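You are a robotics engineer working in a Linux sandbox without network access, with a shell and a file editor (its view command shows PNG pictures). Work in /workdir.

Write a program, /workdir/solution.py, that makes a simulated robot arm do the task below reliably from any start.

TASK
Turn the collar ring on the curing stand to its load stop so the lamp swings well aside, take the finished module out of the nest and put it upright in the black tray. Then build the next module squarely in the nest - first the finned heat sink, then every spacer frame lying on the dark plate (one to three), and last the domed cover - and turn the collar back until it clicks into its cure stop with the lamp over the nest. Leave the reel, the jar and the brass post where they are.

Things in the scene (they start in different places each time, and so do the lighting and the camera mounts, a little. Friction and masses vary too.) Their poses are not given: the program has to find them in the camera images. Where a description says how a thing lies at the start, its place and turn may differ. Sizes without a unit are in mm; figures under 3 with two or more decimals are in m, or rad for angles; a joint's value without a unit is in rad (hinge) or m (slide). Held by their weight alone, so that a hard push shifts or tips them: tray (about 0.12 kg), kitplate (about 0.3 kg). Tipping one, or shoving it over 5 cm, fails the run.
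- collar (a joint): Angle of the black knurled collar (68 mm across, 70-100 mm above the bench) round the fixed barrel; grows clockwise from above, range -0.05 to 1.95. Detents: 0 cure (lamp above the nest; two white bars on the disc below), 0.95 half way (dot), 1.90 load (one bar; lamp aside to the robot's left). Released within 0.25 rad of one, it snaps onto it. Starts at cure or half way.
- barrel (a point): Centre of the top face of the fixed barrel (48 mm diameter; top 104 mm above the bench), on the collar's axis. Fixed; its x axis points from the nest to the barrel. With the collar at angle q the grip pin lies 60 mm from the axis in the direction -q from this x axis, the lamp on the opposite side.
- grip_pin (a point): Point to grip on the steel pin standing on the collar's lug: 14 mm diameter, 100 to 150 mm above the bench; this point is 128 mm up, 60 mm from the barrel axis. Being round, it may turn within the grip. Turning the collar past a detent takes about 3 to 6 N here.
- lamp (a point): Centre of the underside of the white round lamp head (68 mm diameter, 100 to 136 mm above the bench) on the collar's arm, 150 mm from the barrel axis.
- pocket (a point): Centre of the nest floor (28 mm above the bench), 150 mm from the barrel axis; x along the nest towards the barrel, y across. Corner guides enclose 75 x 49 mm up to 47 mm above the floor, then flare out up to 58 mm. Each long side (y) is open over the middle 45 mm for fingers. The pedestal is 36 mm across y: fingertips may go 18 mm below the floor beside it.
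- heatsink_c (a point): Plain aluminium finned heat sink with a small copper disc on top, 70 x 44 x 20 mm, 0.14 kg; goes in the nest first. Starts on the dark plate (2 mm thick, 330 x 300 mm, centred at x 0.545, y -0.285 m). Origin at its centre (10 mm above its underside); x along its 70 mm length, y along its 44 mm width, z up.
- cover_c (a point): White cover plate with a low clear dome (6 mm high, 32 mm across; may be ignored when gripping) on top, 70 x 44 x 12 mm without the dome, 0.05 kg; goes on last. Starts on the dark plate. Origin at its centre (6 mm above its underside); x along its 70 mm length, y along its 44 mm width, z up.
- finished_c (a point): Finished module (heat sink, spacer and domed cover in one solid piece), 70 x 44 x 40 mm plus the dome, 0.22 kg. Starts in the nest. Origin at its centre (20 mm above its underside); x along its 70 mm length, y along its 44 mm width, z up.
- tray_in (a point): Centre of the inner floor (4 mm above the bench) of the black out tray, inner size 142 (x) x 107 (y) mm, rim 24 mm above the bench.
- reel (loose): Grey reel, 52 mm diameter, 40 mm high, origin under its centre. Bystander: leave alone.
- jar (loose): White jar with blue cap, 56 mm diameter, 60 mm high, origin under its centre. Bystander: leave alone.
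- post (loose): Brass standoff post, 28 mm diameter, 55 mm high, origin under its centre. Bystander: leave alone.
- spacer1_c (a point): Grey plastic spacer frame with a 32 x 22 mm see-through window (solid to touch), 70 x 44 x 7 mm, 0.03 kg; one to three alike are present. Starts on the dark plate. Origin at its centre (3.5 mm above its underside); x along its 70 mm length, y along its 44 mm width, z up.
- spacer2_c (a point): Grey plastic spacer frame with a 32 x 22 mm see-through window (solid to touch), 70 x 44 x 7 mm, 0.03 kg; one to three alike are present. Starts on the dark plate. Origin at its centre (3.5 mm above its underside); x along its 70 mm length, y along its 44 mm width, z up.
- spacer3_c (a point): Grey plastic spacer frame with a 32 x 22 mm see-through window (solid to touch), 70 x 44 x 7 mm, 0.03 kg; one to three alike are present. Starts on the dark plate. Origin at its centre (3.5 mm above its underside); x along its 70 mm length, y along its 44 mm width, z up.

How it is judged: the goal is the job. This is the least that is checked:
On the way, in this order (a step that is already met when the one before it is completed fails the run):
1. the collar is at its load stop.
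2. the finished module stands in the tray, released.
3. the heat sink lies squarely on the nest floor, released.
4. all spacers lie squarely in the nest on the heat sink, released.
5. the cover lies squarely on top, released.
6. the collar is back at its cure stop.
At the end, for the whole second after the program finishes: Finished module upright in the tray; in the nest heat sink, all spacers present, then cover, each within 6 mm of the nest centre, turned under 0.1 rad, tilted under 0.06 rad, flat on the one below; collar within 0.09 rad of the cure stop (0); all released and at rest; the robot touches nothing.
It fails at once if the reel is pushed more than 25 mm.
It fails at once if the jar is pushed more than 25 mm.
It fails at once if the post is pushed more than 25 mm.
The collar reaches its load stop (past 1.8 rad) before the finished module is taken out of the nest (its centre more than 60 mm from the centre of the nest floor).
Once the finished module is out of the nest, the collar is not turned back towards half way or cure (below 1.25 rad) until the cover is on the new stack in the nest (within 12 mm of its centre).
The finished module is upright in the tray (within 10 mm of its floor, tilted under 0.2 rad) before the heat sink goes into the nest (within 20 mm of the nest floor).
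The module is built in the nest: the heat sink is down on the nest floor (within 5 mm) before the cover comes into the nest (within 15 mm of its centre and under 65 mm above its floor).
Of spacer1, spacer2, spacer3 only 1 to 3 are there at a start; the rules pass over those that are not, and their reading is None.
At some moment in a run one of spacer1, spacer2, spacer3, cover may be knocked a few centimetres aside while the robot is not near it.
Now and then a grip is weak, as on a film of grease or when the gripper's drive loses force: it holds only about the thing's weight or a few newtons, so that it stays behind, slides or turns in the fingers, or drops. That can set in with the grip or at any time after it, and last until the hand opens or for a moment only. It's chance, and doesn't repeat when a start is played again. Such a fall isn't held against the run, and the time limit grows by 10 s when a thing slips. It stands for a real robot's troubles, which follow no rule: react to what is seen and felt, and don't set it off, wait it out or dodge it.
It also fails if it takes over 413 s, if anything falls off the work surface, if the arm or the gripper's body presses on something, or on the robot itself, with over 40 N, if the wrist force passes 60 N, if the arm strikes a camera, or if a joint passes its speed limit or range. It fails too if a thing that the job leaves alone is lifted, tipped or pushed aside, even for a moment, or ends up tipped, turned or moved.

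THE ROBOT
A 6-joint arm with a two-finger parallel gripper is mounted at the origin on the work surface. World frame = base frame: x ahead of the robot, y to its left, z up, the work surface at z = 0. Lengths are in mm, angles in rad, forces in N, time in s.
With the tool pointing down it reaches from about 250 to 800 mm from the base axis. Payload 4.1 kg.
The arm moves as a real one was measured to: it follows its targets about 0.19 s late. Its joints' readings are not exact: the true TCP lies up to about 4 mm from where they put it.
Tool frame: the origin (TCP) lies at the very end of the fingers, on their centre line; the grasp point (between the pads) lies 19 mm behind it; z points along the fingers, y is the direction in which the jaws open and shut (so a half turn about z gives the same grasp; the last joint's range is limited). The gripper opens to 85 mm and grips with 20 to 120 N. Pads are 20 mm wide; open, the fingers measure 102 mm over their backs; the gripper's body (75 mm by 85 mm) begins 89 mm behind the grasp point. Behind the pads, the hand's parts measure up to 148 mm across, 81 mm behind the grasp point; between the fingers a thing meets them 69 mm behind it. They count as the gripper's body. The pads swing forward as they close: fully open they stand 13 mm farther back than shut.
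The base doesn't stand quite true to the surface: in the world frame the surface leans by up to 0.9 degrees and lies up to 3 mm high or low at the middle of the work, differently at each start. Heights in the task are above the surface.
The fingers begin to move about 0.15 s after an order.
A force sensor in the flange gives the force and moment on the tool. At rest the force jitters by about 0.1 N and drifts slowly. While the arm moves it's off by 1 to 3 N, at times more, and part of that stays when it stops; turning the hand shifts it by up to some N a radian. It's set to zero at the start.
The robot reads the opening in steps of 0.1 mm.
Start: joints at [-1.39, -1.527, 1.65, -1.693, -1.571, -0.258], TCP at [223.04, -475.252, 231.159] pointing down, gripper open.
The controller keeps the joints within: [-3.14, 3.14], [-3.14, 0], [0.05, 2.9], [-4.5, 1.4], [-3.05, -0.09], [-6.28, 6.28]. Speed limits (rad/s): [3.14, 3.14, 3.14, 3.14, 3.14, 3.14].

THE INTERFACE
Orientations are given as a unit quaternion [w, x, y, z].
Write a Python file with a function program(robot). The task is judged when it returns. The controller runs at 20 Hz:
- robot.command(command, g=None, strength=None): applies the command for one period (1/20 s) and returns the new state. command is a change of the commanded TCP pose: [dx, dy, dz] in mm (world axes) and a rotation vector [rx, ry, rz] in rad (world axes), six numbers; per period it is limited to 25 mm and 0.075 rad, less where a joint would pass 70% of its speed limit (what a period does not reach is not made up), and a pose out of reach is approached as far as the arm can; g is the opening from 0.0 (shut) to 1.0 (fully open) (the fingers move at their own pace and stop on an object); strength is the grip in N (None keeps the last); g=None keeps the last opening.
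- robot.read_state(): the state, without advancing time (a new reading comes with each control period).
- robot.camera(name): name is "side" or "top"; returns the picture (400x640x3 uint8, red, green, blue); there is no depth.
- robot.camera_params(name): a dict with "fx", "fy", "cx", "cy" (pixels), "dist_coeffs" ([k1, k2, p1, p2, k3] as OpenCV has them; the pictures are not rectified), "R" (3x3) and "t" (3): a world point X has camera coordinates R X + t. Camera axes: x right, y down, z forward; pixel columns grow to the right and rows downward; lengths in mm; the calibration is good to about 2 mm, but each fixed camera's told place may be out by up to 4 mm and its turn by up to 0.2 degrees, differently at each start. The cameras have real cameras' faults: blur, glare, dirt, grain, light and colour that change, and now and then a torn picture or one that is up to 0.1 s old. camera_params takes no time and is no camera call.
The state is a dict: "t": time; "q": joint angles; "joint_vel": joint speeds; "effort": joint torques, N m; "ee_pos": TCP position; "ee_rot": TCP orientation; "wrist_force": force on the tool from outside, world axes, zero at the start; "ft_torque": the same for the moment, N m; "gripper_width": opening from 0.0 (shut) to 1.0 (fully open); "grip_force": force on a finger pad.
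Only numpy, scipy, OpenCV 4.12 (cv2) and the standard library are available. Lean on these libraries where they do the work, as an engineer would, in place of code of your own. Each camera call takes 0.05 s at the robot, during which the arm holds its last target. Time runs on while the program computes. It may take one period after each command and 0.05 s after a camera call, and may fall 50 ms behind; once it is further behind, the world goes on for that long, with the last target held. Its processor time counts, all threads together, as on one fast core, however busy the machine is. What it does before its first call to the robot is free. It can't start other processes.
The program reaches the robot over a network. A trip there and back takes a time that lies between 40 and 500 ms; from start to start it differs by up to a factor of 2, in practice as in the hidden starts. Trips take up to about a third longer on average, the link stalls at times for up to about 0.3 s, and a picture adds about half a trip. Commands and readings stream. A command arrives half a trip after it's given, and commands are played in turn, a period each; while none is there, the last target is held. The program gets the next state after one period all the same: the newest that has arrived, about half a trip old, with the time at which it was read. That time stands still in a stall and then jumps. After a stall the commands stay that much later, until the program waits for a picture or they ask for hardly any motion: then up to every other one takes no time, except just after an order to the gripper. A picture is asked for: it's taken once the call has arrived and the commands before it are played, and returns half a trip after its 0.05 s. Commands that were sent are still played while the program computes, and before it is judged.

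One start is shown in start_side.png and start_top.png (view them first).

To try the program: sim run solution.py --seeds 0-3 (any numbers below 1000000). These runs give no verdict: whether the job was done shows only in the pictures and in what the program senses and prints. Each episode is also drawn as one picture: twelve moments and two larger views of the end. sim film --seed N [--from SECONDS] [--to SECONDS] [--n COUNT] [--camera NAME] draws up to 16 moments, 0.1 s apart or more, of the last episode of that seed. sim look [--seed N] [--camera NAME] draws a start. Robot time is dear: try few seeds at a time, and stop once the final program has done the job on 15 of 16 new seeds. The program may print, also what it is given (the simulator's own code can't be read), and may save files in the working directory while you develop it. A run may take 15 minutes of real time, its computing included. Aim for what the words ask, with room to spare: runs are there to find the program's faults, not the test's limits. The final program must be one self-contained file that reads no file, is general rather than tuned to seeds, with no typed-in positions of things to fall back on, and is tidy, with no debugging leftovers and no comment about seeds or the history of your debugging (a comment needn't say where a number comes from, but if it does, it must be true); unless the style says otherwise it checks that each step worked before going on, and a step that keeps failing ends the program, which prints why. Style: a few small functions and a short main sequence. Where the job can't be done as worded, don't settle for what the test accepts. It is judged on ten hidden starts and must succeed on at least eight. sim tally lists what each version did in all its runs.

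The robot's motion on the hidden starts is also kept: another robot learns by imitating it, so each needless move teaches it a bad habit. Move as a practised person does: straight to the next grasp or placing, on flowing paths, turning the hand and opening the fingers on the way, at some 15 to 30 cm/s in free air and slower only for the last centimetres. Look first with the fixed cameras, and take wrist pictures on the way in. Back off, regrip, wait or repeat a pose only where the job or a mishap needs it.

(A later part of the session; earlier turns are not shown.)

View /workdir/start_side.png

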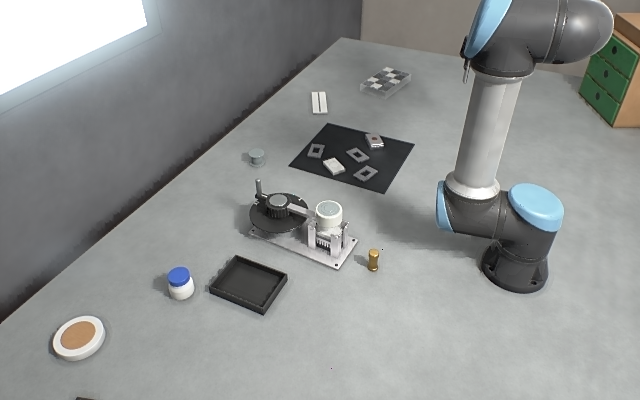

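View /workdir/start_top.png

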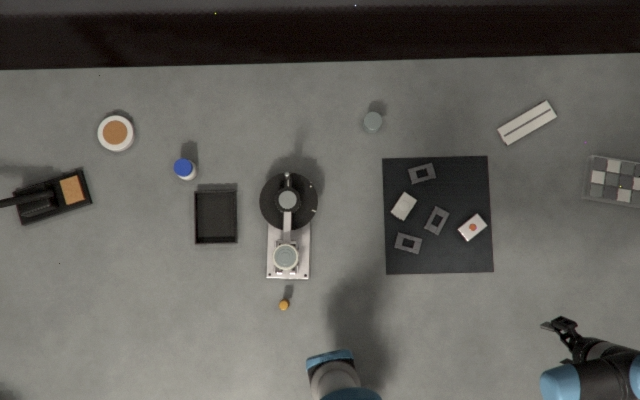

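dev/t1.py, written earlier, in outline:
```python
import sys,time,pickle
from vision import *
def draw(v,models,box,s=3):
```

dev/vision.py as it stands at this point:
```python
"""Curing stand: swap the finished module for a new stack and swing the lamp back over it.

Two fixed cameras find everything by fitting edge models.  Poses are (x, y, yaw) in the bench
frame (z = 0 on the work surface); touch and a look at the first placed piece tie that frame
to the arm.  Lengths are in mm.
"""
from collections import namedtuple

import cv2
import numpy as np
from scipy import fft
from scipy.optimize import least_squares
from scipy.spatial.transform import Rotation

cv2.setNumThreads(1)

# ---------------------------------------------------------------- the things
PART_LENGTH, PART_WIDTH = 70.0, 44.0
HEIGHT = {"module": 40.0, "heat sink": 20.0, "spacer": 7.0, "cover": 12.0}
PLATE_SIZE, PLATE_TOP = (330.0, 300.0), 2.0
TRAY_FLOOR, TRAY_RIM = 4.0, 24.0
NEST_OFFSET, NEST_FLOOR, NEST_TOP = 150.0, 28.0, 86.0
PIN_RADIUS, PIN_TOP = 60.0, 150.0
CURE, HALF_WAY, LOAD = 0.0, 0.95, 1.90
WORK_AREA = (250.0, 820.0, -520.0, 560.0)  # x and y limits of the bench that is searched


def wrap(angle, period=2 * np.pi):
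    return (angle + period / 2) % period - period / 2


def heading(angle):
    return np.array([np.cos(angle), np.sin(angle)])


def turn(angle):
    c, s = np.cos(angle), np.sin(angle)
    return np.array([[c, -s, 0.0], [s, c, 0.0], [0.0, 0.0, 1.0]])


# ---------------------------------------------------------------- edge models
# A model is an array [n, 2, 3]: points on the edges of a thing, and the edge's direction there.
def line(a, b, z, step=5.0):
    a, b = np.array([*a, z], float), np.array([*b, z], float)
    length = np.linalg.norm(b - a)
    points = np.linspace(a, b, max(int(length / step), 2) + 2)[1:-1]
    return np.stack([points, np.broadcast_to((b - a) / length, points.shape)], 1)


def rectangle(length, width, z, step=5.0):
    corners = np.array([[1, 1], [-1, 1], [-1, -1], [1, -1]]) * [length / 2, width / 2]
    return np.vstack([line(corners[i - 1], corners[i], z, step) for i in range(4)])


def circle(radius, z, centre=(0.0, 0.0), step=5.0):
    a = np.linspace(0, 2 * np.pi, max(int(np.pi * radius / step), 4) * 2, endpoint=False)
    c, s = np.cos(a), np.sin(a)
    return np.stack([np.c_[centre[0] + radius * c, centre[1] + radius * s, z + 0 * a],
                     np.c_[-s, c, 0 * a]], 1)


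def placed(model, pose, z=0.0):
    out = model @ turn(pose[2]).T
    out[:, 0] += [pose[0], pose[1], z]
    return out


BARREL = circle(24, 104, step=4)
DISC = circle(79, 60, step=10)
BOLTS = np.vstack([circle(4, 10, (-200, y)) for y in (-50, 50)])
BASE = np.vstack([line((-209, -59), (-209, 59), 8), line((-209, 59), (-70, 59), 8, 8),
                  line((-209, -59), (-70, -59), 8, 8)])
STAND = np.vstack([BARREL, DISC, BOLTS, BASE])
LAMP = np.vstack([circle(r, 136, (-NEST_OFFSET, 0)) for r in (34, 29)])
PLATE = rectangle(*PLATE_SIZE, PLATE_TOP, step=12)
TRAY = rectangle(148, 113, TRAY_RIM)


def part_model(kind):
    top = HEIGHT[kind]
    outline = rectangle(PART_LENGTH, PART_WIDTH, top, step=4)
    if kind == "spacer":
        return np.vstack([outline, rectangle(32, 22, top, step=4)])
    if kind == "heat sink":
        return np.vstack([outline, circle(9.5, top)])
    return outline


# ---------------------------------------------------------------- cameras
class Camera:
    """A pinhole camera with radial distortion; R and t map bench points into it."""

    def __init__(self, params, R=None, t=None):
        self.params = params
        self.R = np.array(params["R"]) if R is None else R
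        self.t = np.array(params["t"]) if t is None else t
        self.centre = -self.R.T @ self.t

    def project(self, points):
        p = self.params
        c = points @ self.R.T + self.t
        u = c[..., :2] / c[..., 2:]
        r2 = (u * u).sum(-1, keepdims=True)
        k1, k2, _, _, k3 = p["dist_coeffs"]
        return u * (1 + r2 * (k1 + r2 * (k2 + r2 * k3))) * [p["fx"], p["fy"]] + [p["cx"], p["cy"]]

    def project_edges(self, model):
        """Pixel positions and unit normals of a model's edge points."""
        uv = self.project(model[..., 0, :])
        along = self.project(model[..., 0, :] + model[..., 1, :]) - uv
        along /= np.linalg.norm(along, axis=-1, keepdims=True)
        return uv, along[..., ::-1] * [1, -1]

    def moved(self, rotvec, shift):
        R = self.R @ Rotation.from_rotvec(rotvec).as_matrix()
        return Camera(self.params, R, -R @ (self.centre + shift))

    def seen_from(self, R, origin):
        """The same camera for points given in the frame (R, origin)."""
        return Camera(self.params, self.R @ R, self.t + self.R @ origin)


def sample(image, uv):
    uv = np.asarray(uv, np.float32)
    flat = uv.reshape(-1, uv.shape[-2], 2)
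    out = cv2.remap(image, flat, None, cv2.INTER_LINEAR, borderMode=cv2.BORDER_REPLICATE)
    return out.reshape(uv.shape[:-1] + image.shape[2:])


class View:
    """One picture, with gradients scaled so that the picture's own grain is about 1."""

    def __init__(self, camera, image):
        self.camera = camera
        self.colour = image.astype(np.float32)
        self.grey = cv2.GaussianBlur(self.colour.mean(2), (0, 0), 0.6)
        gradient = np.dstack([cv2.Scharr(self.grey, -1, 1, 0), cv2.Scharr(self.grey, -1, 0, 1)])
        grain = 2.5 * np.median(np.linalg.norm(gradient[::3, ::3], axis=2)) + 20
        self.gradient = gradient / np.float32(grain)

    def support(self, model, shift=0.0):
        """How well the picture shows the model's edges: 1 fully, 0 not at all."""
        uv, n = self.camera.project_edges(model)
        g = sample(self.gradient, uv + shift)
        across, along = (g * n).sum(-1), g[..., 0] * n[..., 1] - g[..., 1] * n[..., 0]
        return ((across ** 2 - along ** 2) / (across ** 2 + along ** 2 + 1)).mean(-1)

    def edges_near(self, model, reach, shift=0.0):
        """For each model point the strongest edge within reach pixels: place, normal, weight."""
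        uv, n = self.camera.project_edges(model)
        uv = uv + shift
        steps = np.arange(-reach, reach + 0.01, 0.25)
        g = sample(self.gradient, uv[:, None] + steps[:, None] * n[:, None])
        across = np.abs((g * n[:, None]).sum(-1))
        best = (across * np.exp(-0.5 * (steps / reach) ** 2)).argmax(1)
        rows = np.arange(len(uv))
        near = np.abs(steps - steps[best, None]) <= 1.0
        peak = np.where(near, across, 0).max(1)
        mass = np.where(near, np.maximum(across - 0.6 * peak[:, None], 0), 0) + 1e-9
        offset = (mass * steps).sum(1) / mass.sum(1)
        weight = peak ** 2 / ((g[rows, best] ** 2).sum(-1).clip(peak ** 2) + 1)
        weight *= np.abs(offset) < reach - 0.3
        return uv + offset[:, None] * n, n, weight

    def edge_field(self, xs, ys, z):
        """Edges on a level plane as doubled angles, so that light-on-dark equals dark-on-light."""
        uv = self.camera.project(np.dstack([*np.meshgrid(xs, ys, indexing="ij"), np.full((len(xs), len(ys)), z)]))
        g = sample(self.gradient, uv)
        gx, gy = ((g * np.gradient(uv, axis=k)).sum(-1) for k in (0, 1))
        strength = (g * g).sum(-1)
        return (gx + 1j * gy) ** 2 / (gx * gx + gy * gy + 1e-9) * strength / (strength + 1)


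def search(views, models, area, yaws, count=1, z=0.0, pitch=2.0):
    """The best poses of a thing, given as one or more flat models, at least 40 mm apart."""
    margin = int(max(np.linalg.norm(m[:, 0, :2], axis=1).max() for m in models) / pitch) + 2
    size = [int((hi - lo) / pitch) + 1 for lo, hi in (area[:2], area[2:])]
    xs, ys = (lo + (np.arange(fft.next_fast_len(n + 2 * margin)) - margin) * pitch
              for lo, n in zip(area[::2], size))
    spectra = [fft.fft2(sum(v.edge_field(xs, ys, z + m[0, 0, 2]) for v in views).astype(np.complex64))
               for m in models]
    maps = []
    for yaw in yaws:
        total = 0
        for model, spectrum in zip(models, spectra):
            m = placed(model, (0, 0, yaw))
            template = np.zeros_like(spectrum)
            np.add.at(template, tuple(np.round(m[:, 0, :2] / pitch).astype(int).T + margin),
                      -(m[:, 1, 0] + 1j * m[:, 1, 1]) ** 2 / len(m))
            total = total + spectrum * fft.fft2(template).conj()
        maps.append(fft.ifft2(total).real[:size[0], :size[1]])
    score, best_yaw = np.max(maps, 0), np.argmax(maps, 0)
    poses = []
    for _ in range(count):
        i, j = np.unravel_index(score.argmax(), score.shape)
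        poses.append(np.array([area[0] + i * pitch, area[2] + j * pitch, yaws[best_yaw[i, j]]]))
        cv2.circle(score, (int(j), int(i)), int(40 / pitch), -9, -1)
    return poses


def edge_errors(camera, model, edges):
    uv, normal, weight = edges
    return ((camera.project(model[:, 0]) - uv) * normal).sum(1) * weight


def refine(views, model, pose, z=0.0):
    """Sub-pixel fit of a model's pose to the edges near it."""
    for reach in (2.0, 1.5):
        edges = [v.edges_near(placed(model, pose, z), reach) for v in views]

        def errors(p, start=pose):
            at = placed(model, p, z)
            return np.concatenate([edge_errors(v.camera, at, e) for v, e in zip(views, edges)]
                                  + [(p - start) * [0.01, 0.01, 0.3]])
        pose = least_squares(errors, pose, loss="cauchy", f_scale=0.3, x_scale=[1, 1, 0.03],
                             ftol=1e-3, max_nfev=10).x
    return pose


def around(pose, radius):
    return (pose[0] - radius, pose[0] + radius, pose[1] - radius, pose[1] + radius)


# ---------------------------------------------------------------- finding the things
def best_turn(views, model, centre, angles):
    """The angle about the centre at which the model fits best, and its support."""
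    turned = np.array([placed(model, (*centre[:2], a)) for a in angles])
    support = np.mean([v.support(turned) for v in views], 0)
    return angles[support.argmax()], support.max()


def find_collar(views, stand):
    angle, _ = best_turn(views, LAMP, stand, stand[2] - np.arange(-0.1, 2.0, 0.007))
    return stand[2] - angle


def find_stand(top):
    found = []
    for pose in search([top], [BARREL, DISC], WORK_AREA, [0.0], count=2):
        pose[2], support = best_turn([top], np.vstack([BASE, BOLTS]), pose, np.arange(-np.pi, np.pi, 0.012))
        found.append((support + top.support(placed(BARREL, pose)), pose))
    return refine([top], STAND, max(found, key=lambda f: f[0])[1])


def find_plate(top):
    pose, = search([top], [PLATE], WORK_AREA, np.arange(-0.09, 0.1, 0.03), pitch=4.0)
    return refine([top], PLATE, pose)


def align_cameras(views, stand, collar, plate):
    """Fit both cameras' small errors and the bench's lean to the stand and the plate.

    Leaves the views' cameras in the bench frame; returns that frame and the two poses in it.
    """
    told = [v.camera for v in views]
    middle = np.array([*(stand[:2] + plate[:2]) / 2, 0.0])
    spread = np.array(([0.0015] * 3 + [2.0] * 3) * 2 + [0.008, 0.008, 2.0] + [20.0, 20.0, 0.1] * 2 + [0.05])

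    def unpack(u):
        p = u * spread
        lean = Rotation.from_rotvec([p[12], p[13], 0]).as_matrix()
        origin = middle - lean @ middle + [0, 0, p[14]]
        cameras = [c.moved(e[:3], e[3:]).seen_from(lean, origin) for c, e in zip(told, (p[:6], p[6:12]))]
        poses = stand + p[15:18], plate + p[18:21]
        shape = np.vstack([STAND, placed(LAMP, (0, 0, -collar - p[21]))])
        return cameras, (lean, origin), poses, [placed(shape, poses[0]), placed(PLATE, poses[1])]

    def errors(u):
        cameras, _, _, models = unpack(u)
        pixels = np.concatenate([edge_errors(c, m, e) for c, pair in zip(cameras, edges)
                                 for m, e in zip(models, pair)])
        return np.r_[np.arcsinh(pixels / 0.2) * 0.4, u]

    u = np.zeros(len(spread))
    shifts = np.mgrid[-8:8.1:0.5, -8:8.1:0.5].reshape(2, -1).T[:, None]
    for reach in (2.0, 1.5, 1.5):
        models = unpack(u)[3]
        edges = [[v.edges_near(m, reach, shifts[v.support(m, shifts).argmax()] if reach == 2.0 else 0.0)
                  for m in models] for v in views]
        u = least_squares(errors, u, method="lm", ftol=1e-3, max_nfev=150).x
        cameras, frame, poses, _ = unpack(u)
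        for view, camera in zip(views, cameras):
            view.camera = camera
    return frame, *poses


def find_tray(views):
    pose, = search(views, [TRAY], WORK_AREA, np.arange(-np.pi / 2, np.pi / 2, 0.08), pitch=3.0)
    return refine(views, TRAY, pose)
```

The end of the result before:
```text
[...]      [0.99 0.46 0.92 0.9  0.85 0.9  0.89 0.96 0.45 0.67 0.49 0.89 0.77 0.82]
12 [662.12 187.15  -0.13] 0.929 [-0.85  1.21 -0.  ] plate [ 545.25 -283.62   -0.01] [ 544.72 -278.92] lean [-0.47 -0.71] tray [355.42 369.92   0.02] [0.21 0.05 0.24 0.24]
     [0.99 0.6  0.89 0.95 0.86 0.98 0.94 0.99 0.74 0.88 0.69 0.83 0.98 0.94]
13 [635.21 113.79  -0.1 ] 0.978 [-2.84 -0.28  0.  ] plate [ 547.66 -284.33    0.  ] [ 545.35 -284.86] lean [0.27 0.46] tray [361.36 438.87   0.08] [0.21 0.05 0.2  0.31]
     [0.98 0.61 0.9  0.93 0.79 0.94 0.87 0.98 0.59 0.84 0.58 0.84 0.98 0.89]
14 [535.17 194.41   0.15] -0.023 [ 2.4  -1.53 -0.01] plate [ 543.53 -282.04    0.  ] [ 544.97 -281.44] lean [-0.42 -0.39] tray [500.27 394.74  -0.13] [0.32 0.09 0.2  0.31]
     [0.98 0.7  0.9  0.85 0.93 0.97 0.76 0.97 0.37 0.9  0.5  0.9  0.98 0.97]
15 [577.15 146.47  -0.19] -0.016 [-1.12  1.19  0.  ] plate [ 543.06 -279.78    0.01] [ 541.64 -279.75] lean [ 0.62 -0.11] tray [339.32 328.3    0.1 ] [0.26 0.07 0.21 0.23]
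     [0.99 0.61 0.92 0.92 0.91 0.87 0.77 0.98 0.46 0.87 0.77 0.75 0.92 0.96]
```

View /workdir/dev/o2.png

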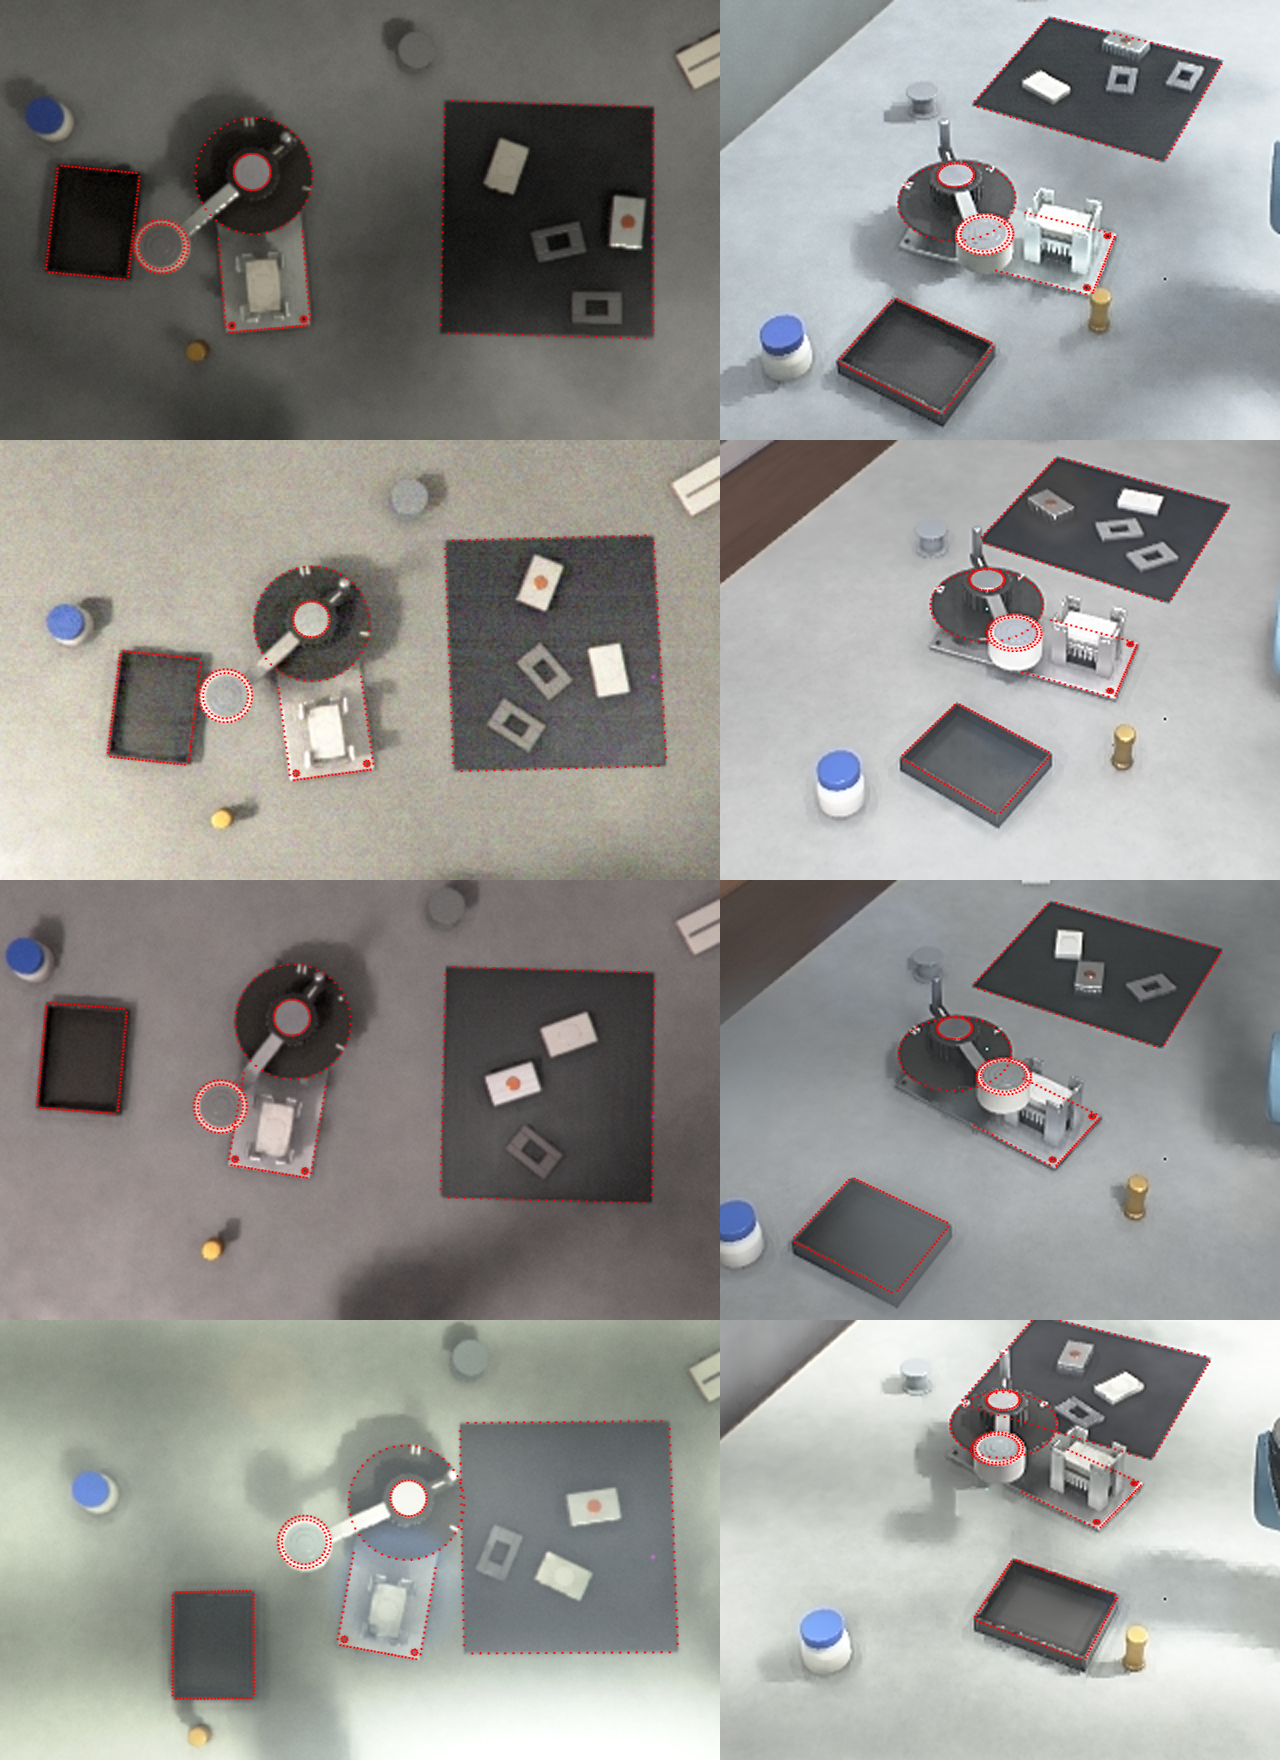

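```bash
cd /workdir/dev; cat >> vision.py <<'E'


Part = namedtuple("Part", "kind pose z")  # z: the height of what it lies on


def patch(view, pose, z, x, y):
    """Median colour of a level patch given by x and y offsets from a pose."""
    points = np.array([[a, b, 0.0] for a in x for b in y]) @ turn(pose[2]).T + [pose[0], pose[1], z]
    return np.median(sample(view.colour, view.camera.project(points)[None])[0], 0)


def looks(views, pose, z):
    """Redness of the middle of a part's top against its ends, and the brightness of the ends."""
    middle = np.array([patch(v, pose, z, (-4, 0, 4), (-4, 0, 4)) for v in views]) + 10
    ends = np.array([patch(v, pose, z, (-28, -23, 23, 28), (-14, 0, 14)) for v in views]) + 10
    redness = np.log(middle[:, 0] / middle[:, 2]) - np.log(ends[:, 0] / ends[:, 2])
    return redness.mean(), ends.mean(1)
E
cat > t2.py <<'E'
from t1 import *
res={}
for k in range(16):
    V=views(k); st=find_stand(V[0]); q=find_collar(V[:1],st); pl=find_plate(V[0]); fr,st,pl=align_cameras(V,st,q,pl); q=find_collar(V,st)
    G=dict(barrel=(BARREL,st),disc=(DISC,st),bolts=(BOLTS,st),base=(BASE,st),lampo=(circle(34,136,(-150,0)),st-[0,0,q]),lampi=(circle(29,136,(-150,0)),st-[0,0,q]),plate=(PLATE,pl),tray=(TRAY,find_tray(V)))
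    for n,(m,p) in G.items():
        E=[v.edges_near(placed(m,p),1.5) for v in V]; c=m[:,0].mean(0)
        def f(x):
            mm=m.copy(); mm[:,0]+=x[:3]; mm[:,0,:2]+=x[3]*np.c_[m[:,1,1],-m[:,1,0]]
            return np.concatenate([edge_errors(v.camera,placed(mm,p),e) for v,e in zip(V,E)])
        res.setdefault(n,[]).append(least_squares(f,np.zeros(4),loss='cauchy',f_scale=.3).x)
    t=time.process_time()
    area=(pl[0]-165,pl[0]+165,pl[1]-150,pl[1]+150)
    print(k)
    for p in search(V[:1],[rectangle(70,44,10,4)],area,np.arange(0,np.pi,np.pi/30),count=7,z=2):
        o=[]
        for kind in ('heat sink','spacer','cover'):
            m=part_model(kind); pp=refine(V[:1],m,p,2); s=[v.support(placed(m,pp,2)) for v in V]; r,b=looks(V,pp,2+HEIGHT[kind])
            o+=[*s,r]
        print('   ',np.round(p),np.array(o).reshape(3,3).tolist().__class__ and np.array(o),np.round(b))
    print(time.process_time()-t)
for n,r in res.items(): print(n,np.mean(r,0),np.std(r,0))
E
OMP_NUM_THREADS=1 python3 t2.py
```

```text
0
    [ 420. -195.    1.] [0.98 0.92 0.51 0.76 0.36 0.38 0.98 0.56 0.4 ] [208. 176.]
    [ 618. -293.    2.] [ 0.84  0.6  -0.    0.66  0.68 -0.    0.97  0.9   0.  ] [175. 258.]
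    [ 578. -387.    3.] [ 0.84  0.37 -0.    0.95  0.86 -0.02  0.95  0.61 -0.03] [ 95. 157.]
    [ 670. -155.    0.] [ 0.37 -0.04 -0.01  0.3  -0.07 -0.02  0.45 -0.01 -0.02] [43. 78.]
    [ 684. -391.    2.] [ 0.38  0.03 -0.03  0.3   0.42  0.01  0.45  0.2  -0.  ] [ 49. 126.]
    [ 418. -405.    0.] [ 0.37 -0.03  0.    0.3   0.26 -0.02  0.43 -0.06 -0.01] [70. 63.]
    [ 404. -281.    2.] [ 0.29  0.23  0.    0.25  0.21 -0.    0.35  0.37 -0.  ] [77. 69.]
0.31422923699999994
1
    [ 452. -298.    1.] [ 0.88  0.61 -0.    0.72  0.69 -0.01  0.97  0.91 -0.  ] [169. 242.]
    [ 438. -188.    2.] [0.97 0.87 0.55 0.75 0.35 0.39 0.97 0.59 0.38] [209. 159.]
    [ 572. -244.    0.] [ 0.85  0.29 -0.04  0.96  0.89 -0.07  0.96  0.79 -0.06] [122. 176.]
    [ 626. -326.    0.] [ 0.84  0.36 -0.03  0.94  0.86 -0.07  0.95  0.76 -0.05] [112. 168.]
    [ 482. -378.    1.] [ 0.81  0.26 -0.05  0.92  0.84 -0.07  0.93  0.68 -0.07] [ 93. 143.]
    [ 416. -152.    0.] [ 0.39  0.07  0.02  0.3   0.38 -0.01  0.45  0.22  0.01] [90. 87.]
    [ 414. -402.    0.] [ 0.38 -0.1  -0.    0.3   0.23 -0.01  0.44 -0.15 -0.01] [60. 70.]
0.29046406700000027
2
    [ 656. -281.    2.] [0.84 0.57 0.   0.67 0.64 0.01 0.97 0.9  0.01] [166. 265.]
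    [ 448. -231.    0.] [0.97 0.83 0.55 0.75 0.3  0.41 0.97 0.57 0.46] [129. 166.]
    [ 546. -273.    3.] [ 0.84  0.45 -0.05  0.94  0.89 -0.09  0.95  0.85 -0.08] [ 83. 176.]
    [ 634. -189.    0.] [ 0.86  0.31 -0.05  0.94  0.43 -0.06  0.95  0.52 -0.07] [ 90. 184.]
    [ 690. -173.    2.] [0.48 0.29 0.03 0.41 0.27 0.07 0.57 0.18 0.06] [40. 84.]
    [ 688. -391.    2.] [ 0.36  0.08 -0.08  0.31  0.42 -0.03  0.43  0.28 -0.05] [ 42. 121.]
    [ 410. -393.    2.] [ 0.36  0.   -0.01  0.28  0.27  0.04  0.43  0.08  0.02] [ 42. 101.]
0.30319969099999966
3
    [ 518. -239.    2.] [ 0.86  0.45 -0.01  0.96  0.92  0.05  0.97  0.9   0.04] [ 97. 147.]
    [ 606. -281.    2.] [ 0.84  0.59  0.    0.69  0.68 -0.01  0.97  0.92 -0.  ] [170. 237.]
    [ 436. -285.    3.] [ 0.86  0.34 -0.02  0.96  0.88  0.04  0.97  0.85  0.02] [ 97. 146.]
    [ 610. -187.    3.] [0.96 0.87 0.56 0.75 0.18 0.41 0.96 0.56 0.44] [130. 145.]
    [ 682. -177.    2.] [ 0.34  0.03 -0.02  0.32 -0.    0.03  0.47  0.05  0.01] [ 45. 101.]
    [ 420. -161.    0.] [ 0.39  0.    0.01  0.31  0.31 -0.    0.46  0.22 -0.  ] [50. 70.]
    [ 684. -395.    2.] [ 0.37 -0.01  0.    0.31  0.42 -0.01  0.45  0.19 -0.  ] [ 52. 114.]
0.3194779409999997
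4
    [ 460. -204.    1.] [ 0.85  0.49 -0.01  0.69  0.63  0.01  0.98  0.88  0.  ] [157. 222.]
    [ 654. -236.    3.] [0.97 0.78 0.52 0.77 0.21 0.35 0.97 0.35 0.4 ] [194. 139.]
    [ 448. -312.    2.] [ 0.84  0.38 -0.03  0.95  0.86  0.06  0.96  0.8   0.04] [ 86. 124.]
    [ 598. -392.    0.] [ 0.82  0.32 -0.    0.94  0.71 -0.01  0.95  0.49 -0.01] [ 76. 109.]
    [ 526. -272.    2.] [0.84 0.24 0.01 0.94 0.82 0.03 0.95 0.77 0.05] [ 82. 112.]
    [ 670. -408.    0.] [ 0.43 -0.06  0.02  0.35  0.29  0.03  0.52  0.09  0.05] [41. 67.]
    [ 682. -166.    1.] [ 0.42  0.05 -0.04  0.35  0.24 -0.04  0.5   0.14 -0.06] [58. 58.]
0.3378232900000002
5
    [ 609. -291.    1.] [0.97 0.89 0.51 0.75 0.3  0.39 0.98 0.54 0.42] [163. 186.]
    [ 517. -377.    1.] [ 0.85  0.34 -0.05  0.96  0.87 -0.    0.97  0.73 -0.03] [117. 218.]
    [ 631. -175.    3.] [0.87 0.41 0.   0.71 0.6  0.   0.98 0.78 0.  ] [221. 265.]
    [ 689. -169.    2.] [ 0.48  0.13 -0.    0.4   0.44 -0.01  0.57  0.45 -0.02] [60. 79.]
    [ 681. -391.    2.] [ 0.39  0.11 -0.06  0.19  0.42  0.03  0.45  0.26 -0.03] [ 52. 137.]
    [ 405. -173.    2.] [0.39 0.01 0.02 0.32 0.3  0.01 0.46 0.4  0.02] [72. 89.]
    [ 417. -407.    0.] [ 0.38 -0.02  0.    0.31  0.26 -0.03  0.44 -0.07 -0.01] [76. 77.]
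0.3735830509999989
6
    [ 574. -340.    2.] [0.96 0.78 0.52 0.76 0.3  0.43 0.97 0.64 0.46] [145.  86.]
    [ 552. -182.    1.] [ 0.82  0.53 -0.02  0.68  0.71 -0.02  0.96  0.94 -0.02] [141. 120.]
    [ 652. -282.    2.] [ 0.82  0.46 -0.05  0.91  0.91 -0.06  0.91  0.92 -0.07] [84. 80.]
    [ 492. -268.    2.] [ 0.81  0.4  -0.04  0.92  0.91 -0.03  0.91  0.86 -0.04] [91. 77.]
    [ 670. -408.    0.] [ 0.39  0.05 -0.01  0.3   0.34 -0.03  0.45  0.16 -0.04] [45. 44.]
    [ 686. -170.    2.] [ 0.38 -0.08  0.04  0.3   0.24  0.04  0.45  0.08  0.05] [42. 33.]
    [ 418. -406.    0.] [ 0.36 -0.05  0.01  0.28  0.26 -0.01  0.43 -0.09 -0.02] [54. 32.]
0.3746636480000003
7
    [ 511. -257.    3.] [0.98 0.9  0.51 0.78 0.38 0.43 0.98 0.57 0.44] [146. 228.]
    [ 513. -373.    1.] [0.84 0.34 0.   0.69 0.65 0.   0.97 0.83 0.  ] [171. 265.]
    [ 663. -251.    1.] [ 0.85  0.32 -0.02  0.97  0.88 -0.02  0.97  0.84 -0.04] [ 94. 216.]
    [ 405. -173.    2.] [ 0.39  0.08 -0.02  0.3   0.32 -0.01  0.45  0.36 -0.01] [ 44. 104.]
    [ 671. -159.    0.] [ 0.37  0.03 -0.    0.3   0.09  0.    0.44  0.16 -0.  ] [ 54. 104.]
    [ 683. -393.    2.] [ 0.38  0.02 -0.02  0.3   0.4   0.02  0.45  0.17  0.01] [ 43. 163.]
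    [ 421. -407.    0.] [ 0.38 -0.04  0.    0.3   0.24 -0.02  0.44 -0.11 -0.02] [49. 97.]
0.3513246369999994
8
    [ 615. -225.    3.] [ 0.83  0.66 -0.01  0.68  0.68 -0.01  0.96  0.9  -0.01] [140. 262.]
    [ 541. -397.    3.] [0.96 0.75 0.49 0.76 0.23 0.4  0.96 0.56 0.41] [143. 185.]
    [ 511. -299.    2.] [ 0.85  0.5  -0.03  0.95  0.93 -0.04  0.96  0.93 -0.05] [ 80. 173.]
    [ 419. -355.    2.] [ 0.82  0.51 -0.04  0.95  0.9  -0.04  0.95  0.9  -0.1 ] [ 96. 193.]
    [ 417. -413.    0.] [ 0.52  0.01 -0.    0.42  0.43 -0.    0.62  0.15 -0.02] [63. 88.]
    [ 667. -409.    0.] [ 0.38  0.13 -0.02  0.32  0.33 -0.02  0.45  0.22 -0.03] [43. 98.]
    [ 667. -161.    0.] [ 0.38 -0.05  0.02  0.31  0.27  0.01  0.45  0.15  0.  ] [45. 81.]
0.35610980100000056
9
    [ 647. -264.    3.] [0.96 0.87 0.45 0.74 0.29 0.32 0.97 0.56 0.39] [224. 166.]
    [ 519. -356.    0.] [ 0.82  0.52  0.    0.67  0.67 -0.    0.97  0.92 -0.  ] [248. 259.]
    [ 445. -222.    1.] [ 0.82  0.3  -0.04  0.94  0.91 -0.05  0.94  0.87 -0.06] [163. 183.]
    [ 521. -264.    1.] [ 0.83  0.37 -0.04  0.93  0.9  -0.05  0.94  0.86 -0.05] [163. 183.]
    [ 421. -156.    0.] [0.38 0.06 0.   0.3  0.35 0.   0.45 0.24 0.  ] [94. 90.]
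    [ 687. -168.    2.] [ 0.36 -0.    0.    0.29  0.27  0.01  0.43  0.09  0.01] [80. 79.]
    [ 515. -404.    0.] [0.38 0.04 0.03 0.25 0.24 0.04 0.46 0.08 0.02] [102.  74.]
0.41958475999999933
10
    [ 543. -230.    2.] [0.97 0.8  0.49 0.73 0.53 0.39 0.97 0.75 0.41] [222. 129.]
    [ 615. -308.    2.] [ 0.84  0.59 -0.    0.68  0.66 -0.    0.97  0.92 -0.01] [201. 236.]
    [ 447. -262.    1.] [ 0.81  0.08 -0.03  0.93  0.88 -0.03  0.92  0.75 -0.04] [109. 124.]
    [ 683. -170.    2.] [ 0.4  -0.04 -0.01  0.32  0.27 -0.    0.46  0.25 -0.  ] [65. 70.]
    [ 403. -390.    2.] [ 0.37 -0.09 -0.02  0.29  0.25  0.    0.44  0.08 -0.01] [56. 87.]
    [ 669. -404.    0.] [ 0.37  0.05 -0.02  0.31  0.33 -0.02  0.44  0.11 -0.02] [61. 86.]
    [ 417. -154.    0.] [ 0.37  0.08 -0.    0.31  0.32 -0.    0.43  0.22 -0.  ] [89. 72.]
0.4101940129999999
11
    [ 585. -319.    2.] [0.96 0.91 0.31 0.72 0.49 0.22 0.97 0.7  0.23] [215. 187.]
    [ 487. -273.    1.] [ 0.87  0.59 -0.01  0.75  0.64 -0.01  0.96  0.88 -0.01] [216. 257.]
    [ 521. -185.    3.] [ 0.81  0.06 -0.04  0.91  0.8  -0.05  0.91  0.78 -0.06] [162. 158.]
    [ 683. -169.    2.] [ 0.38  0.04 -0.02  0.31  0.27 -0.01  0.45  0.28 -0.  ] [123. 109.]
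    [ 683. -393.    2.] [ 0.38  0.07 -0.03  0.32  0.4   0.01  0.45  0.23 -0.  ] [104. 148.]
    [ 403. -393.    2.] [ 0.36 -0.02 -0.03  0.3   0.26  0.01  0.43 -0.   -0.01] [132. 166.]
    [ 419. -155.    0.] [ 0.36  0.15 -0.    0.29  0.22 -0.    0.43  0.26  0.  ] [132.  87.]
0.42746144500000227
12
    [ 554. -337.    1.] [0.98 0.84 0.36 0.76 0.16 0.34 0.98 0.47 0.32] [265. 237.]
    [ 646. -251.    1.] [ 0.85  0.7  -0.    0.71  0.61 -0.    0.97  0.91 -0.  ] [218. 258.]
    [ 430. -225.    0.] [ 0.79  0.25 -0.03  0.93  0.57 -0.02  0.93  0.76 -0.05] [114. 189.]
    [ 558. -223.    0.] [ 0.83  0.29 -0.03  0.95  0.52 -0.03  0.94  0.85 -0.04] [120. 171.]
    [ 438. -323.    2.] [ 0.78  0.27 -0.03  0.92  0.59 -0.02  0.9   0.82 -0.04] [126. 184.]
    [ 404. -167.    2.] [ 0.44  0.23 -0.01  0.35  0.26 -0.01  0.53  0.4  -0.01] [ 74. 177.]
    [ 686. -269.    1.] [ 0.39  0.3  -0.    0.31  0.36 -0.    0.46  0.38 -0.01] [ 94. 132.]
0.40190259999999967
13
    [ 546. -379.    1.] [0.96 0.82 0.48 0.75 0.33 0.36 0.97 0.48 0.39] [130. 118.]
    [ 436. -229.    2.] [ 0.83  0.58 -0.    0.68  0.65 -0.    0.97  0.93 -0.  ] [144. 219.]
    [ 432. -343.    0.] [ 0.8   0.39 -0.03  0.9   0.9  -0.05  0.9   0.87 -0.05] [ 77. 119.]
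    [ 418. -407.    0.] [ 0.37  0.   -0.    0.3   0.29 -0.02  0.44 -0.01 -0.02] [46. 57.]
    [ 684. -393.    2.] [ 0.38 -0.02 -0.03  0.3   0.39  0.03  0.44  0.19  0.01] [ 46. 103.]
    [ 684. -173.    2.] [ 0.35 -0.06  0.01  0.28  0.31 -0.    0.42  0.25  0.01] [51. 68.]
    [ 418. -159.    0.] [ 0.35  0.1  -0.01  0.29  0.42 -0.    0.42  0.39  0.  ] [52. 67.]
0.3920390710000028
14
    [ 618. -253.    1.] [0.97 0.92 0.45 0.78 0.24 0.37 0.97 0.53 0.39] [202. 232.]
    [ 434. -291.    0.] [0.84 0.65 0.01 0.69 0.67 0.   0.97 0.94 0.  ] [194. 265.]
    [ 454. -381.    2.] [ 0.86  0.51 -0.05  0.95  0.78 -0.04  0.96  0.89 -0.04] [109. 187.]
    [ 538. -375.    2.] [ 0.84  0.5  -0.05  0.93  0.86 -0.05  0.94  0.81 -0.06] [ 96. 192.]
    [ 406. -389.    2.] [ 0.49  0.1  -0.02  0.41  0.25  0.    0.59  0.24 -0.01] [ 62. 137.]
    [ 496. -389.    2.] [ 0.42  0.01 -0.03  0.38  0.42 -0.    0.51  0.31 -0.01] [ 61. 139.]
    [ 684. -391.    2.] [ 0.39 -0.01 -0.03  0.32  0.41 -0.    0.45  0.18 -0.02] [106. 179.]
0.3182019099999991
15
    [ 569. -390.    1.] [0.97 0.92 0.36 0.76 0.3  0.28 0.97 0.66 0.31] [265. 255.]
    [ 527. -290.    0.] [ 0.84  0.63  0.    0.72  0.68 -0.    0.97  0.93  0.  ] [198. 265.]
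    [ 647. -256.    2.] [ 0.66  0.36 -0.03  0.69  0.8  -0.04  0.74  0.83 -0.04] [130. 186.]
    [ 401. -392.    2.] [ 0.4  -0.11 -0.02  0.33  0.19 -0.    0.46  0.03 -0.01] [ 74. 143.]
    [ 403. -168.    2.] [ 0.39  0.03 -0.    0.31  0.21 -0.    0.46  0.2  -0.  ] [ 65. 116.]
    [ 681. -388.    2.] [ 0.39 -0.01 -0.02  0.3   0.3  -0.    0.45  0.17 -0.01] [193. 154.]
    [ 593. -426.    1.] [ 0.32  0.11 -0.02  0.3  -0.08 -0.02  0.4  -0.04 -0.02] [141. 200.]
0.20146888299999688
barrel [-0.29 -0.05  0.2  -0.42] [0.19 0.13 0.49 0.09]
disc [-0.1  -0.1   2.46  0.5 ] [0.38 0.46 0.99 0.09]
bolts [ 0.12 -0.2  -0.   -0.18] [0.26 0.28 0.22 0.15]
base [ 60.7  -60.49   1.26 -60.53] [372.82 372.87   2.42 372.62]
lampo [-0.   -0.31 -0.22 -0.19] [0.3  1.53 0.36 0.16]
lampi [-0.02 -0.18  0.85 -0.96] [0.43 0.89 0.77 1.43]
plate [ 0.03 -0.05 -0.11  0.  ] [0.06 0.06 0.1  0.14]
tray [ 0.1  -0.29 -0.97  0.01] [0.65 0.62 1.57 0.67]
```

```bash
cd /workdir/dev; python3 - <<'E'
s=open('vision.py').read()
s=s.replace("circle(79, 60, step=10)","circle(79.5, 62, step=10)").replace("for r in (34, 29)","for r in (34, 28)")
s=s.replace("def align_cameras(views, stand, collar, plate)","def align_cameras(views, stand, plate)").replace(" * 2 + [0.05])"," * 2)")
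s=s.replace("plate + p[18:21]\n        shape = np.vstack([STAND, placed(LAMP, (0, 0, -collar - p[21]))])\n","plate + p[18:]\n").replace("placed(shape, poses[0])","placed(STAND, poses[0])")
open('vision.py','w').write(s)
E
sed -i 's/align_cameras(V,st,q,pl)/align_cameras(V,st,pl)/' t1.py t2.py
OMP_NUM_THREADS=1 python3 t1.py | grep -v '^   '
cat > exp1.py <<'E'

import pickle
DT=0.05
def timed_path(points, speeds, blend=40.0, accel=700.0):
    scale=np.array([1,1,1,200.0]); P=[np.array(p,float)*scale for p in points]
    pts=[P[0]]; lim=[0.0]
    def add(seq,v):
        for p in seq:
            if np.linalg.norm(p-pts[-1])>1e-3: pts.append(p); lim.append(v)
    for i in range(1,len(P)):
        a,b=P[i-1],P[i]; la=np.linalg.norm(b-a)
        if i+1<len(P):
            c=P[i+1]; lc=np.linalg.norm(c-b); r=min(blend,la/2,lc/2)
            p0=b+(a-b)*r/max(la,1e-6); p1=b+(c-b)*r/max(lc,1e-6)
            add(np.linspace(pts[-1],p0,int(la)+2),speeds[i-1])
            u=np.linspace(0,1,int(2*r)+2)[:,None]; add((1-u)**2*p0+2*u*(1-u)*b+u*u*p1,speeds[i-1])
        else: add(np.linspace(pts[-1],b,int(la*2)+3),speeds[i-1])
    pts=np.array(pts); v=np.array(lim); ds=np.linalg.norm(np.diff(pts,axis=0),axis=1); v[-1]=0
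    for i in range(1,len(v)): v[i]=min(v[i],np.sqrt(v[i-1]**2+2*accel*ds[i-1]))
    for i in range(len(v)-2,-1,-1): v[i]=min(v[i],np.sqrt(v[i+1]**2+2*accel*ds[i]))
    t=np.r_[0,np.cumsum(2*ds/(v[1:]+v[:-1]))]; tt=np.linspace(0,t[-1],int(np.ceil(t[-1]/DT))+1)[1:]
    return np.stack([np.interp(tt,t,pts[:,k]) for k in range(4)],1)/scale
def program(robot):
    L=[]; IM={}; tag=['']
    def look(name=None):
        im={n:robot.camera(n) for n in ('top','side')}
        if name: IM[name]=im
        return im
    im=look('start'); V=[View(Camera(robot.camera_params(n)),im[n]) for n in ('top','side')]
    st=find_stand(V[0]); pl=find_plate(V[0]); (lean,org),st,pl=align_cameras(V,st,pl); q=find_collar(V,st); tr=find_tray(V)
    s=robot.read_state(); S={'p':s['ee_pos'].copy(),'R':Rotation.from_quat(s['ee_rot'],scalar_first=True).as_matrix(),'s':s}
    S['b']=np.r_[lean.T@(S['p']-org),np.arctan2(S['R'][1,0],S['R'][0,0])]
    def step(b,w=None,f=None):
        p=lean@b[:3]+org; R=lean@turn(b[3])@np.diag([1,-1,-1.])
        s=robot.command(np.r_[p-S['p'],Rotation.from_matrix(R@S['R'].T).as_rotvec()],None if w is None else w/85,f)
        S.update(p=p,R=R,b=np.array(b),s=s)
        L.append((tag[0],s['t'],*b,*(lean.T@(s['ee_pos']-org)),*s['wrist_force'],*s['ft_torque'],s['gripper_width']*85,s['grip_force'])); return s
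    def go(pts,sp,w=None,**k):
        for b in timed_path([S['b']]+pts,sp,**k): step(b,w)
    def hold(n,w=None,f=None):
        for _ in range(n): step(S['b'],w,f)
    def touch(depth,v,F):
        hold(10); f0=S['s']['wrist_force'].copy(); z=S['b'][2]-depth
        while S['b'][2]>z and S['s']['wrist_force'][2]-f0[2]<F: step(S['b']-[0,0,v*DT,0])
        hold(14)
    pin=lambda q,z:np.r_[st[:2]+60*heading(st[2]-q),z,st[2]-q]
    try:
        tag[0]='topin'; go([pin(q,200),pin(q,120)],[250,100],45)
        tag[0]='cage'; hold(15,20,20)
        tag[0]='turn'; go([pin(a,120) for a in np.linspace(q,1.84,20)[1:]],[200]*19); hold(10)
        tag[0]='open'; hold(10,45)
        nest=st[:2]-150*heading(st[2]); ny=st[2]-np.pi
        tag[0]='tonest'; go([pin(1.84,185),np.r_[nest,170,ny],np.r_[nest,48,ny]],[200,250,100],64); hold(8)
        tag[0]='close'; hold(25,0,30); look('mod')
        tag[0]='lift'; go([np.r_[nest,130,ny],np.r_[tr[:2],130,ny+1.57],np.r_[tr[:2],34,ny+1.57]],[100,250,100])
        tag[0]='touchtray'; touch(25,5,3)
        tag[0]='rel'; hold(12,60)
        print(st,tr,pl,q)
        ps=search(V[:1],[rectangle(70,44,10,4)],around(pl,150),np.arange(0,np.pi,np.pi/30),count=3,z=2); print(ps)
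        p=refine(V,part_model('spacer'),ps[2],2); y=ny+wrap(p[2]-ny,np.pi)
        tag[0]='toplate'; go([np.r_[tr[:2],130,ny+1.57],np.r_[nest,130,ny],np.r_[p[:2],130,y],np.r_[p[:2],10,y]],[150,250,250,100],56); look('pre')
        tag[0]='touchplate'; touch(25,4,3)
        go([S['b']+[0,0,5,0]],[30])
        tag[0]='close2'; hold(20,0,30); look('grip')
        tag[0]='lift2'; go([np.r_[p[:2],120,y],np.r_[nest,120,ny],np.r_[nest,95,ny]],[100,250,100]); hold(5); look('over')
        tag[0]='ins'; go([np.r_[nest,68,ny]],[8]); hold(10); look('in')
    finally:
        pickle.dump(dict(L=L,IM=IM,cams=[(v.camera.params,v.camera.R,v.camera.t) for v in V],st=st,tr=tr,pl=pl),open('/workdir/dev/exp1.pkl','wb'))
E
cat vision.py exp1.py > run1.py; cd ..; sim run dev/run1.py --seeds 7
```

```text
0 [689.52 -44.04  -0.2 ] 0.971 [-3.13 -0.06  0.  ] plate [ 547.95 -283.38   -0.  ] [ 545.43 -283.92] lean [0.46 0.11] tray [559.73 323.93  -0.15] [0.57 0.07 0.22 0.43]
1 [547.1  194.8    0.18] 0.964 [ 1.88 -4.35  0.  ] plate [ 541.73 -276.25    0.  ] [ 543.48 -280.37] lean [-0.12  0.65] tray [477.07 377.47   0.01] [0.18 0.04 0.09 0.25]
2 [585.46 -46.61  -0.17] -0.023 [1.2  2.68 0.01] plate [ 550.22 -283.47   -0.  ] [ 551.58 -283.51] lean [ 0.58 -0.34] tray [397.59 207.67  -0.11] [0.19 0.04 0.1  0.19]
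3 [624.99 -24.15   0.03] 0.943 [ 0.58  1.12 -0.  ] plate [ 545.77 -287.65   -0.  ] [ 544.93 -286.87] lean [ 0.01 -0.88] tray [560.27 228.57   0.  ] [0.18 0.05 0.11 0.23]
4 [587.49 153.38  -0.17] -0.009 [-0.11  0.76  0.  ] plate [ 541.26 -285.64   -0.  ] [ 542.91 -284.28] lean [-0.14  0.48] tray [431.67 372.02  -0.01] [0.18 0.04 0.1  0.18]
5 [635.32  10.73  -0.1 ] 0.957 [ 1.   -0.52  0.01] plate [ 542.5  -282.83   -0.01] [ 544.54 -286.  ] lean [0.76 0.02] tray [537.45 304.74  -0.08] [0.17 0.04 0.1  0.2 ]
6 [603.76  36.53  -0.05] 0.971 [ 0.68  2.15 -0.  ] plate [ 544.58 -287.72    0.  ] [ 545.44 -284.48] lean [0.01 0.5 ] tray [437.71 342.13   0.1 ] [0.21 0.06 0.1  0.37]
7 [587.94  31.37  -0.11] 0.95 [1.68 2.51 0.  ] plate [ 544.56 -285.73    0.  ] [ 546.12 -284.84] lean [ 0.57 -0.34] tray [483.15 341.99  -0.07] [0.24 0.07 0.17 0.3 ]
8 [589.27 128.88   0.11] 0.943 [-2.36 -0.82 -0.  ] plate [ 545.08 -286.4    -0.  ] [ 543.65 -286.76] lean [-0.11  0.4 ] tray [520.34 350.21  -0.07] [0.23 0.05 0.14 0.23]
9 [592.35  60.43   0.11] 0.943 [-1.91  0.41  0.  ] plate [ 549.28 -283.79    0.  ] [ 548.55 -282.77] lean [-0.3   0.47] tray [482.59 283.53  -0.13] [0.21 0.05 0.12 0.31]
10 [617.57  79.69  -0.15] 0.481 [-1.03  1.97  0.  ] plate [ 543.66 -284.45   -0.  ] [ 543.75 -282.57] lean [0.27 0.58] tray [561.82 377.2   -0.05] [0.18 0.04 0.12 0.21]
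11 [583.85 -52.68  -0.19] 0.95 [ 3.23  1.05 -0.  ] plate [ 540.95 -285.59    0.  ] [ 544.27 -283.89] lean [-0.26 -0.22] tray [393.98 217.64   0.01] [0.18 0.03 0.11 0.2 ]
12 [661.95 187.34  -0.13] 0.95 [-0.53  1.13 -0.  ] plate [ 545.25 -283.62   -0.01] [ 544.82 -279.16] lean [-0.5  -0.92] tray [355.66 369.23   0.02] [0.21 0.07 0.21 0.28]
13 [635.18 113.64  -0.1 ] 0.964 [-2.8 -0.4  0. ] plate [ 547.66 -284.33    0.  ] [ 545.46 -284.98] lean [0.26 0.47] tray [361.4  438.85   0.08] [0.25 0.07 0.2  0.26]
14 [534.98 194.33   0.15] -0.016 [ 2.17 -1.26 -0.01] plate [ 543.53 -282.04    0.  ] [ 544.77 -281.15] lean [-0.36 -0.44] tray [499.99 394.79  -0.13] [0.21 0.05 0.14 0.2 ]
15 [577.08 146.57  -0.19] -0.023 [-1.52  1.91  0.  ] plate [ 543.06 -279.78    0.01] [ 541.33 -279.  ] lean [ 0.68 -0.09] tray [339.01 328.9    0.1 ] [0.2  0.05 0.12 0.2 ]
seed 7: ran (43.28 s, 0.57 s of it while the program computed)
  peaks (forces smoothed over 0.04 s; joint_speed as a share of its limit): {'wrist_N': 26.26, 'joint_speed': 0.37}
  printed:
    [ 5.89621250e+02  3.38767036e+01 -1.10830032e-01] [ 4.83153163e+02  3.41986251e+02 -6.71834330e-02] [ 5.46122779e+02 -2.84844205e+02  1.67879682e-03] 0.9500000000000008
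    [array([ 512.1227792 , -256.84420519,    2.72271363]), array([ 514.1227792 , -372.84420519,    1.25663706]), array([ 662.1227792 , -250.84420519,    1.36135682])]
seed 7 drawn, picture: /workdir/pics/film_19_7.png
1 run
```

View /workdir/pics/film_19_7.png

```bash
cd /workdir/dev; cat > p1.py <<'E'
import pickle,numpy as np,cv2
d=pickle.load(open('exp1.pkl','rb'))
last=None;n=0
for i,r in enumerate(d['L']):
    n=n+1 if r[0]==last else 0; last=r[0]
    k={'topin':8,'tonest':6,'lift':6,'toplate':10,'lift2':8,'turn':2,'ins':3,'cage':2,'open':3,'touchtray':2,'touchplate':2}.get(r[0],1)
    if n%k==0: print('%-10s %6.2f cmd %6.1f %6.1f %6.1f %5.2f ee %6.1f %6.1f %6.2f F %5.1f %5.1f %5.1f M %5.2f %5.2f %5.2f w %4.1f g %4.1f'%r)
o=[]
for k in ('mod','pre','grip','over','in'):
    im=d['IM'][k]; o.append(np.hstack([cv2.resize(im['top'][110:330,160:520,::-1],None,fx=2,fy=2,interpolation=cv2.INTER_CUBIC),cv2.resize(im['side'][90:310,160:460,::-1],None,fx=2,fy=2,interpolation=cv2.INTER_CUBIC)]))
cv2.imwrite('o.png',np.vstack(o[:1]+o[2:]))
E
python3 p1.py
```

View /workdir/dev/o.png

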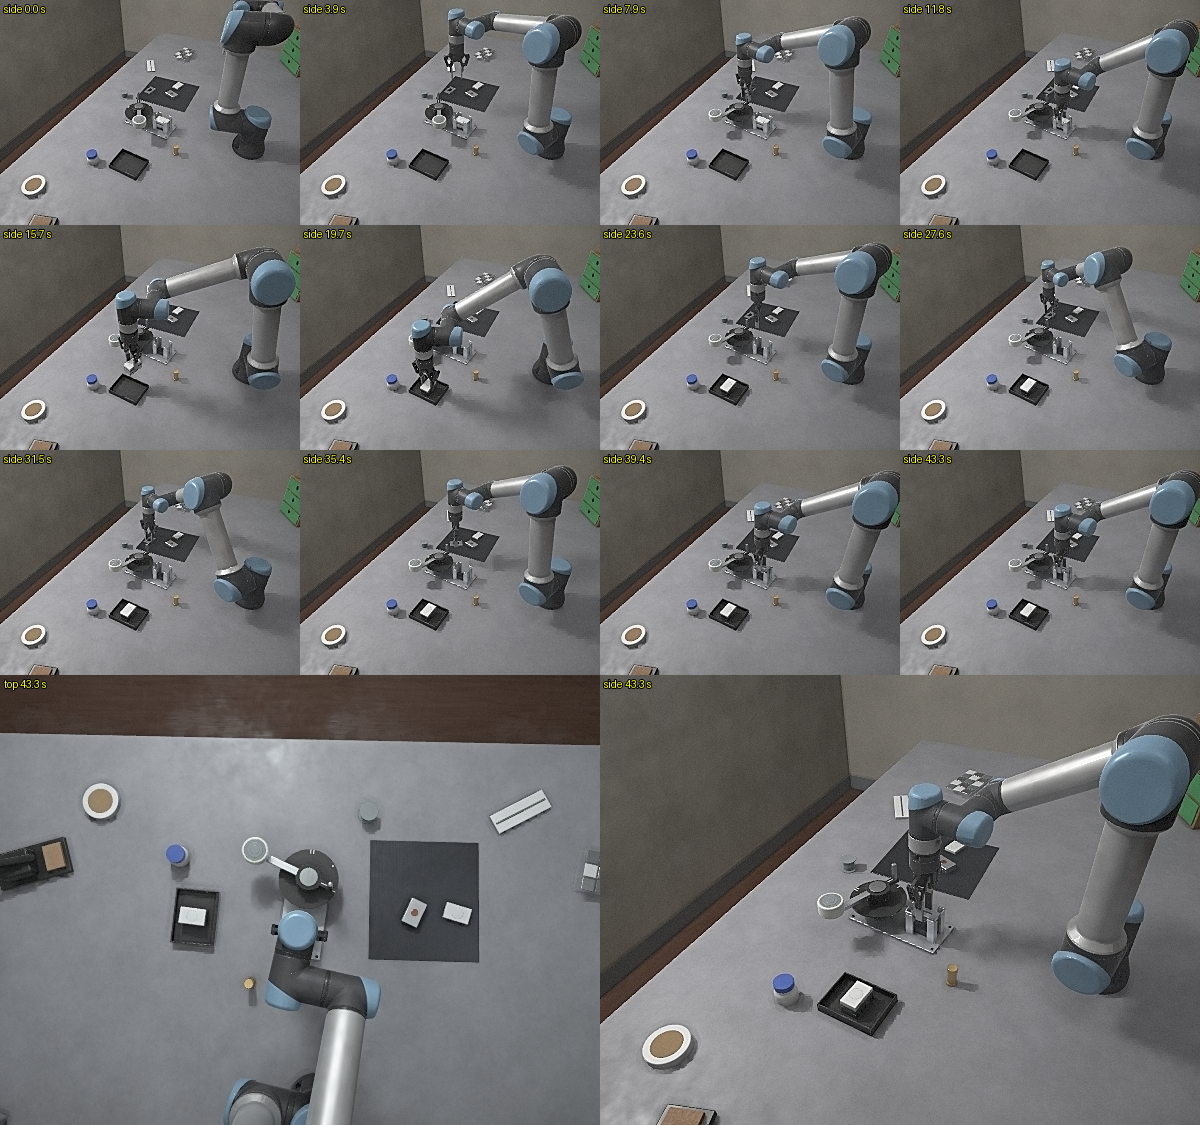

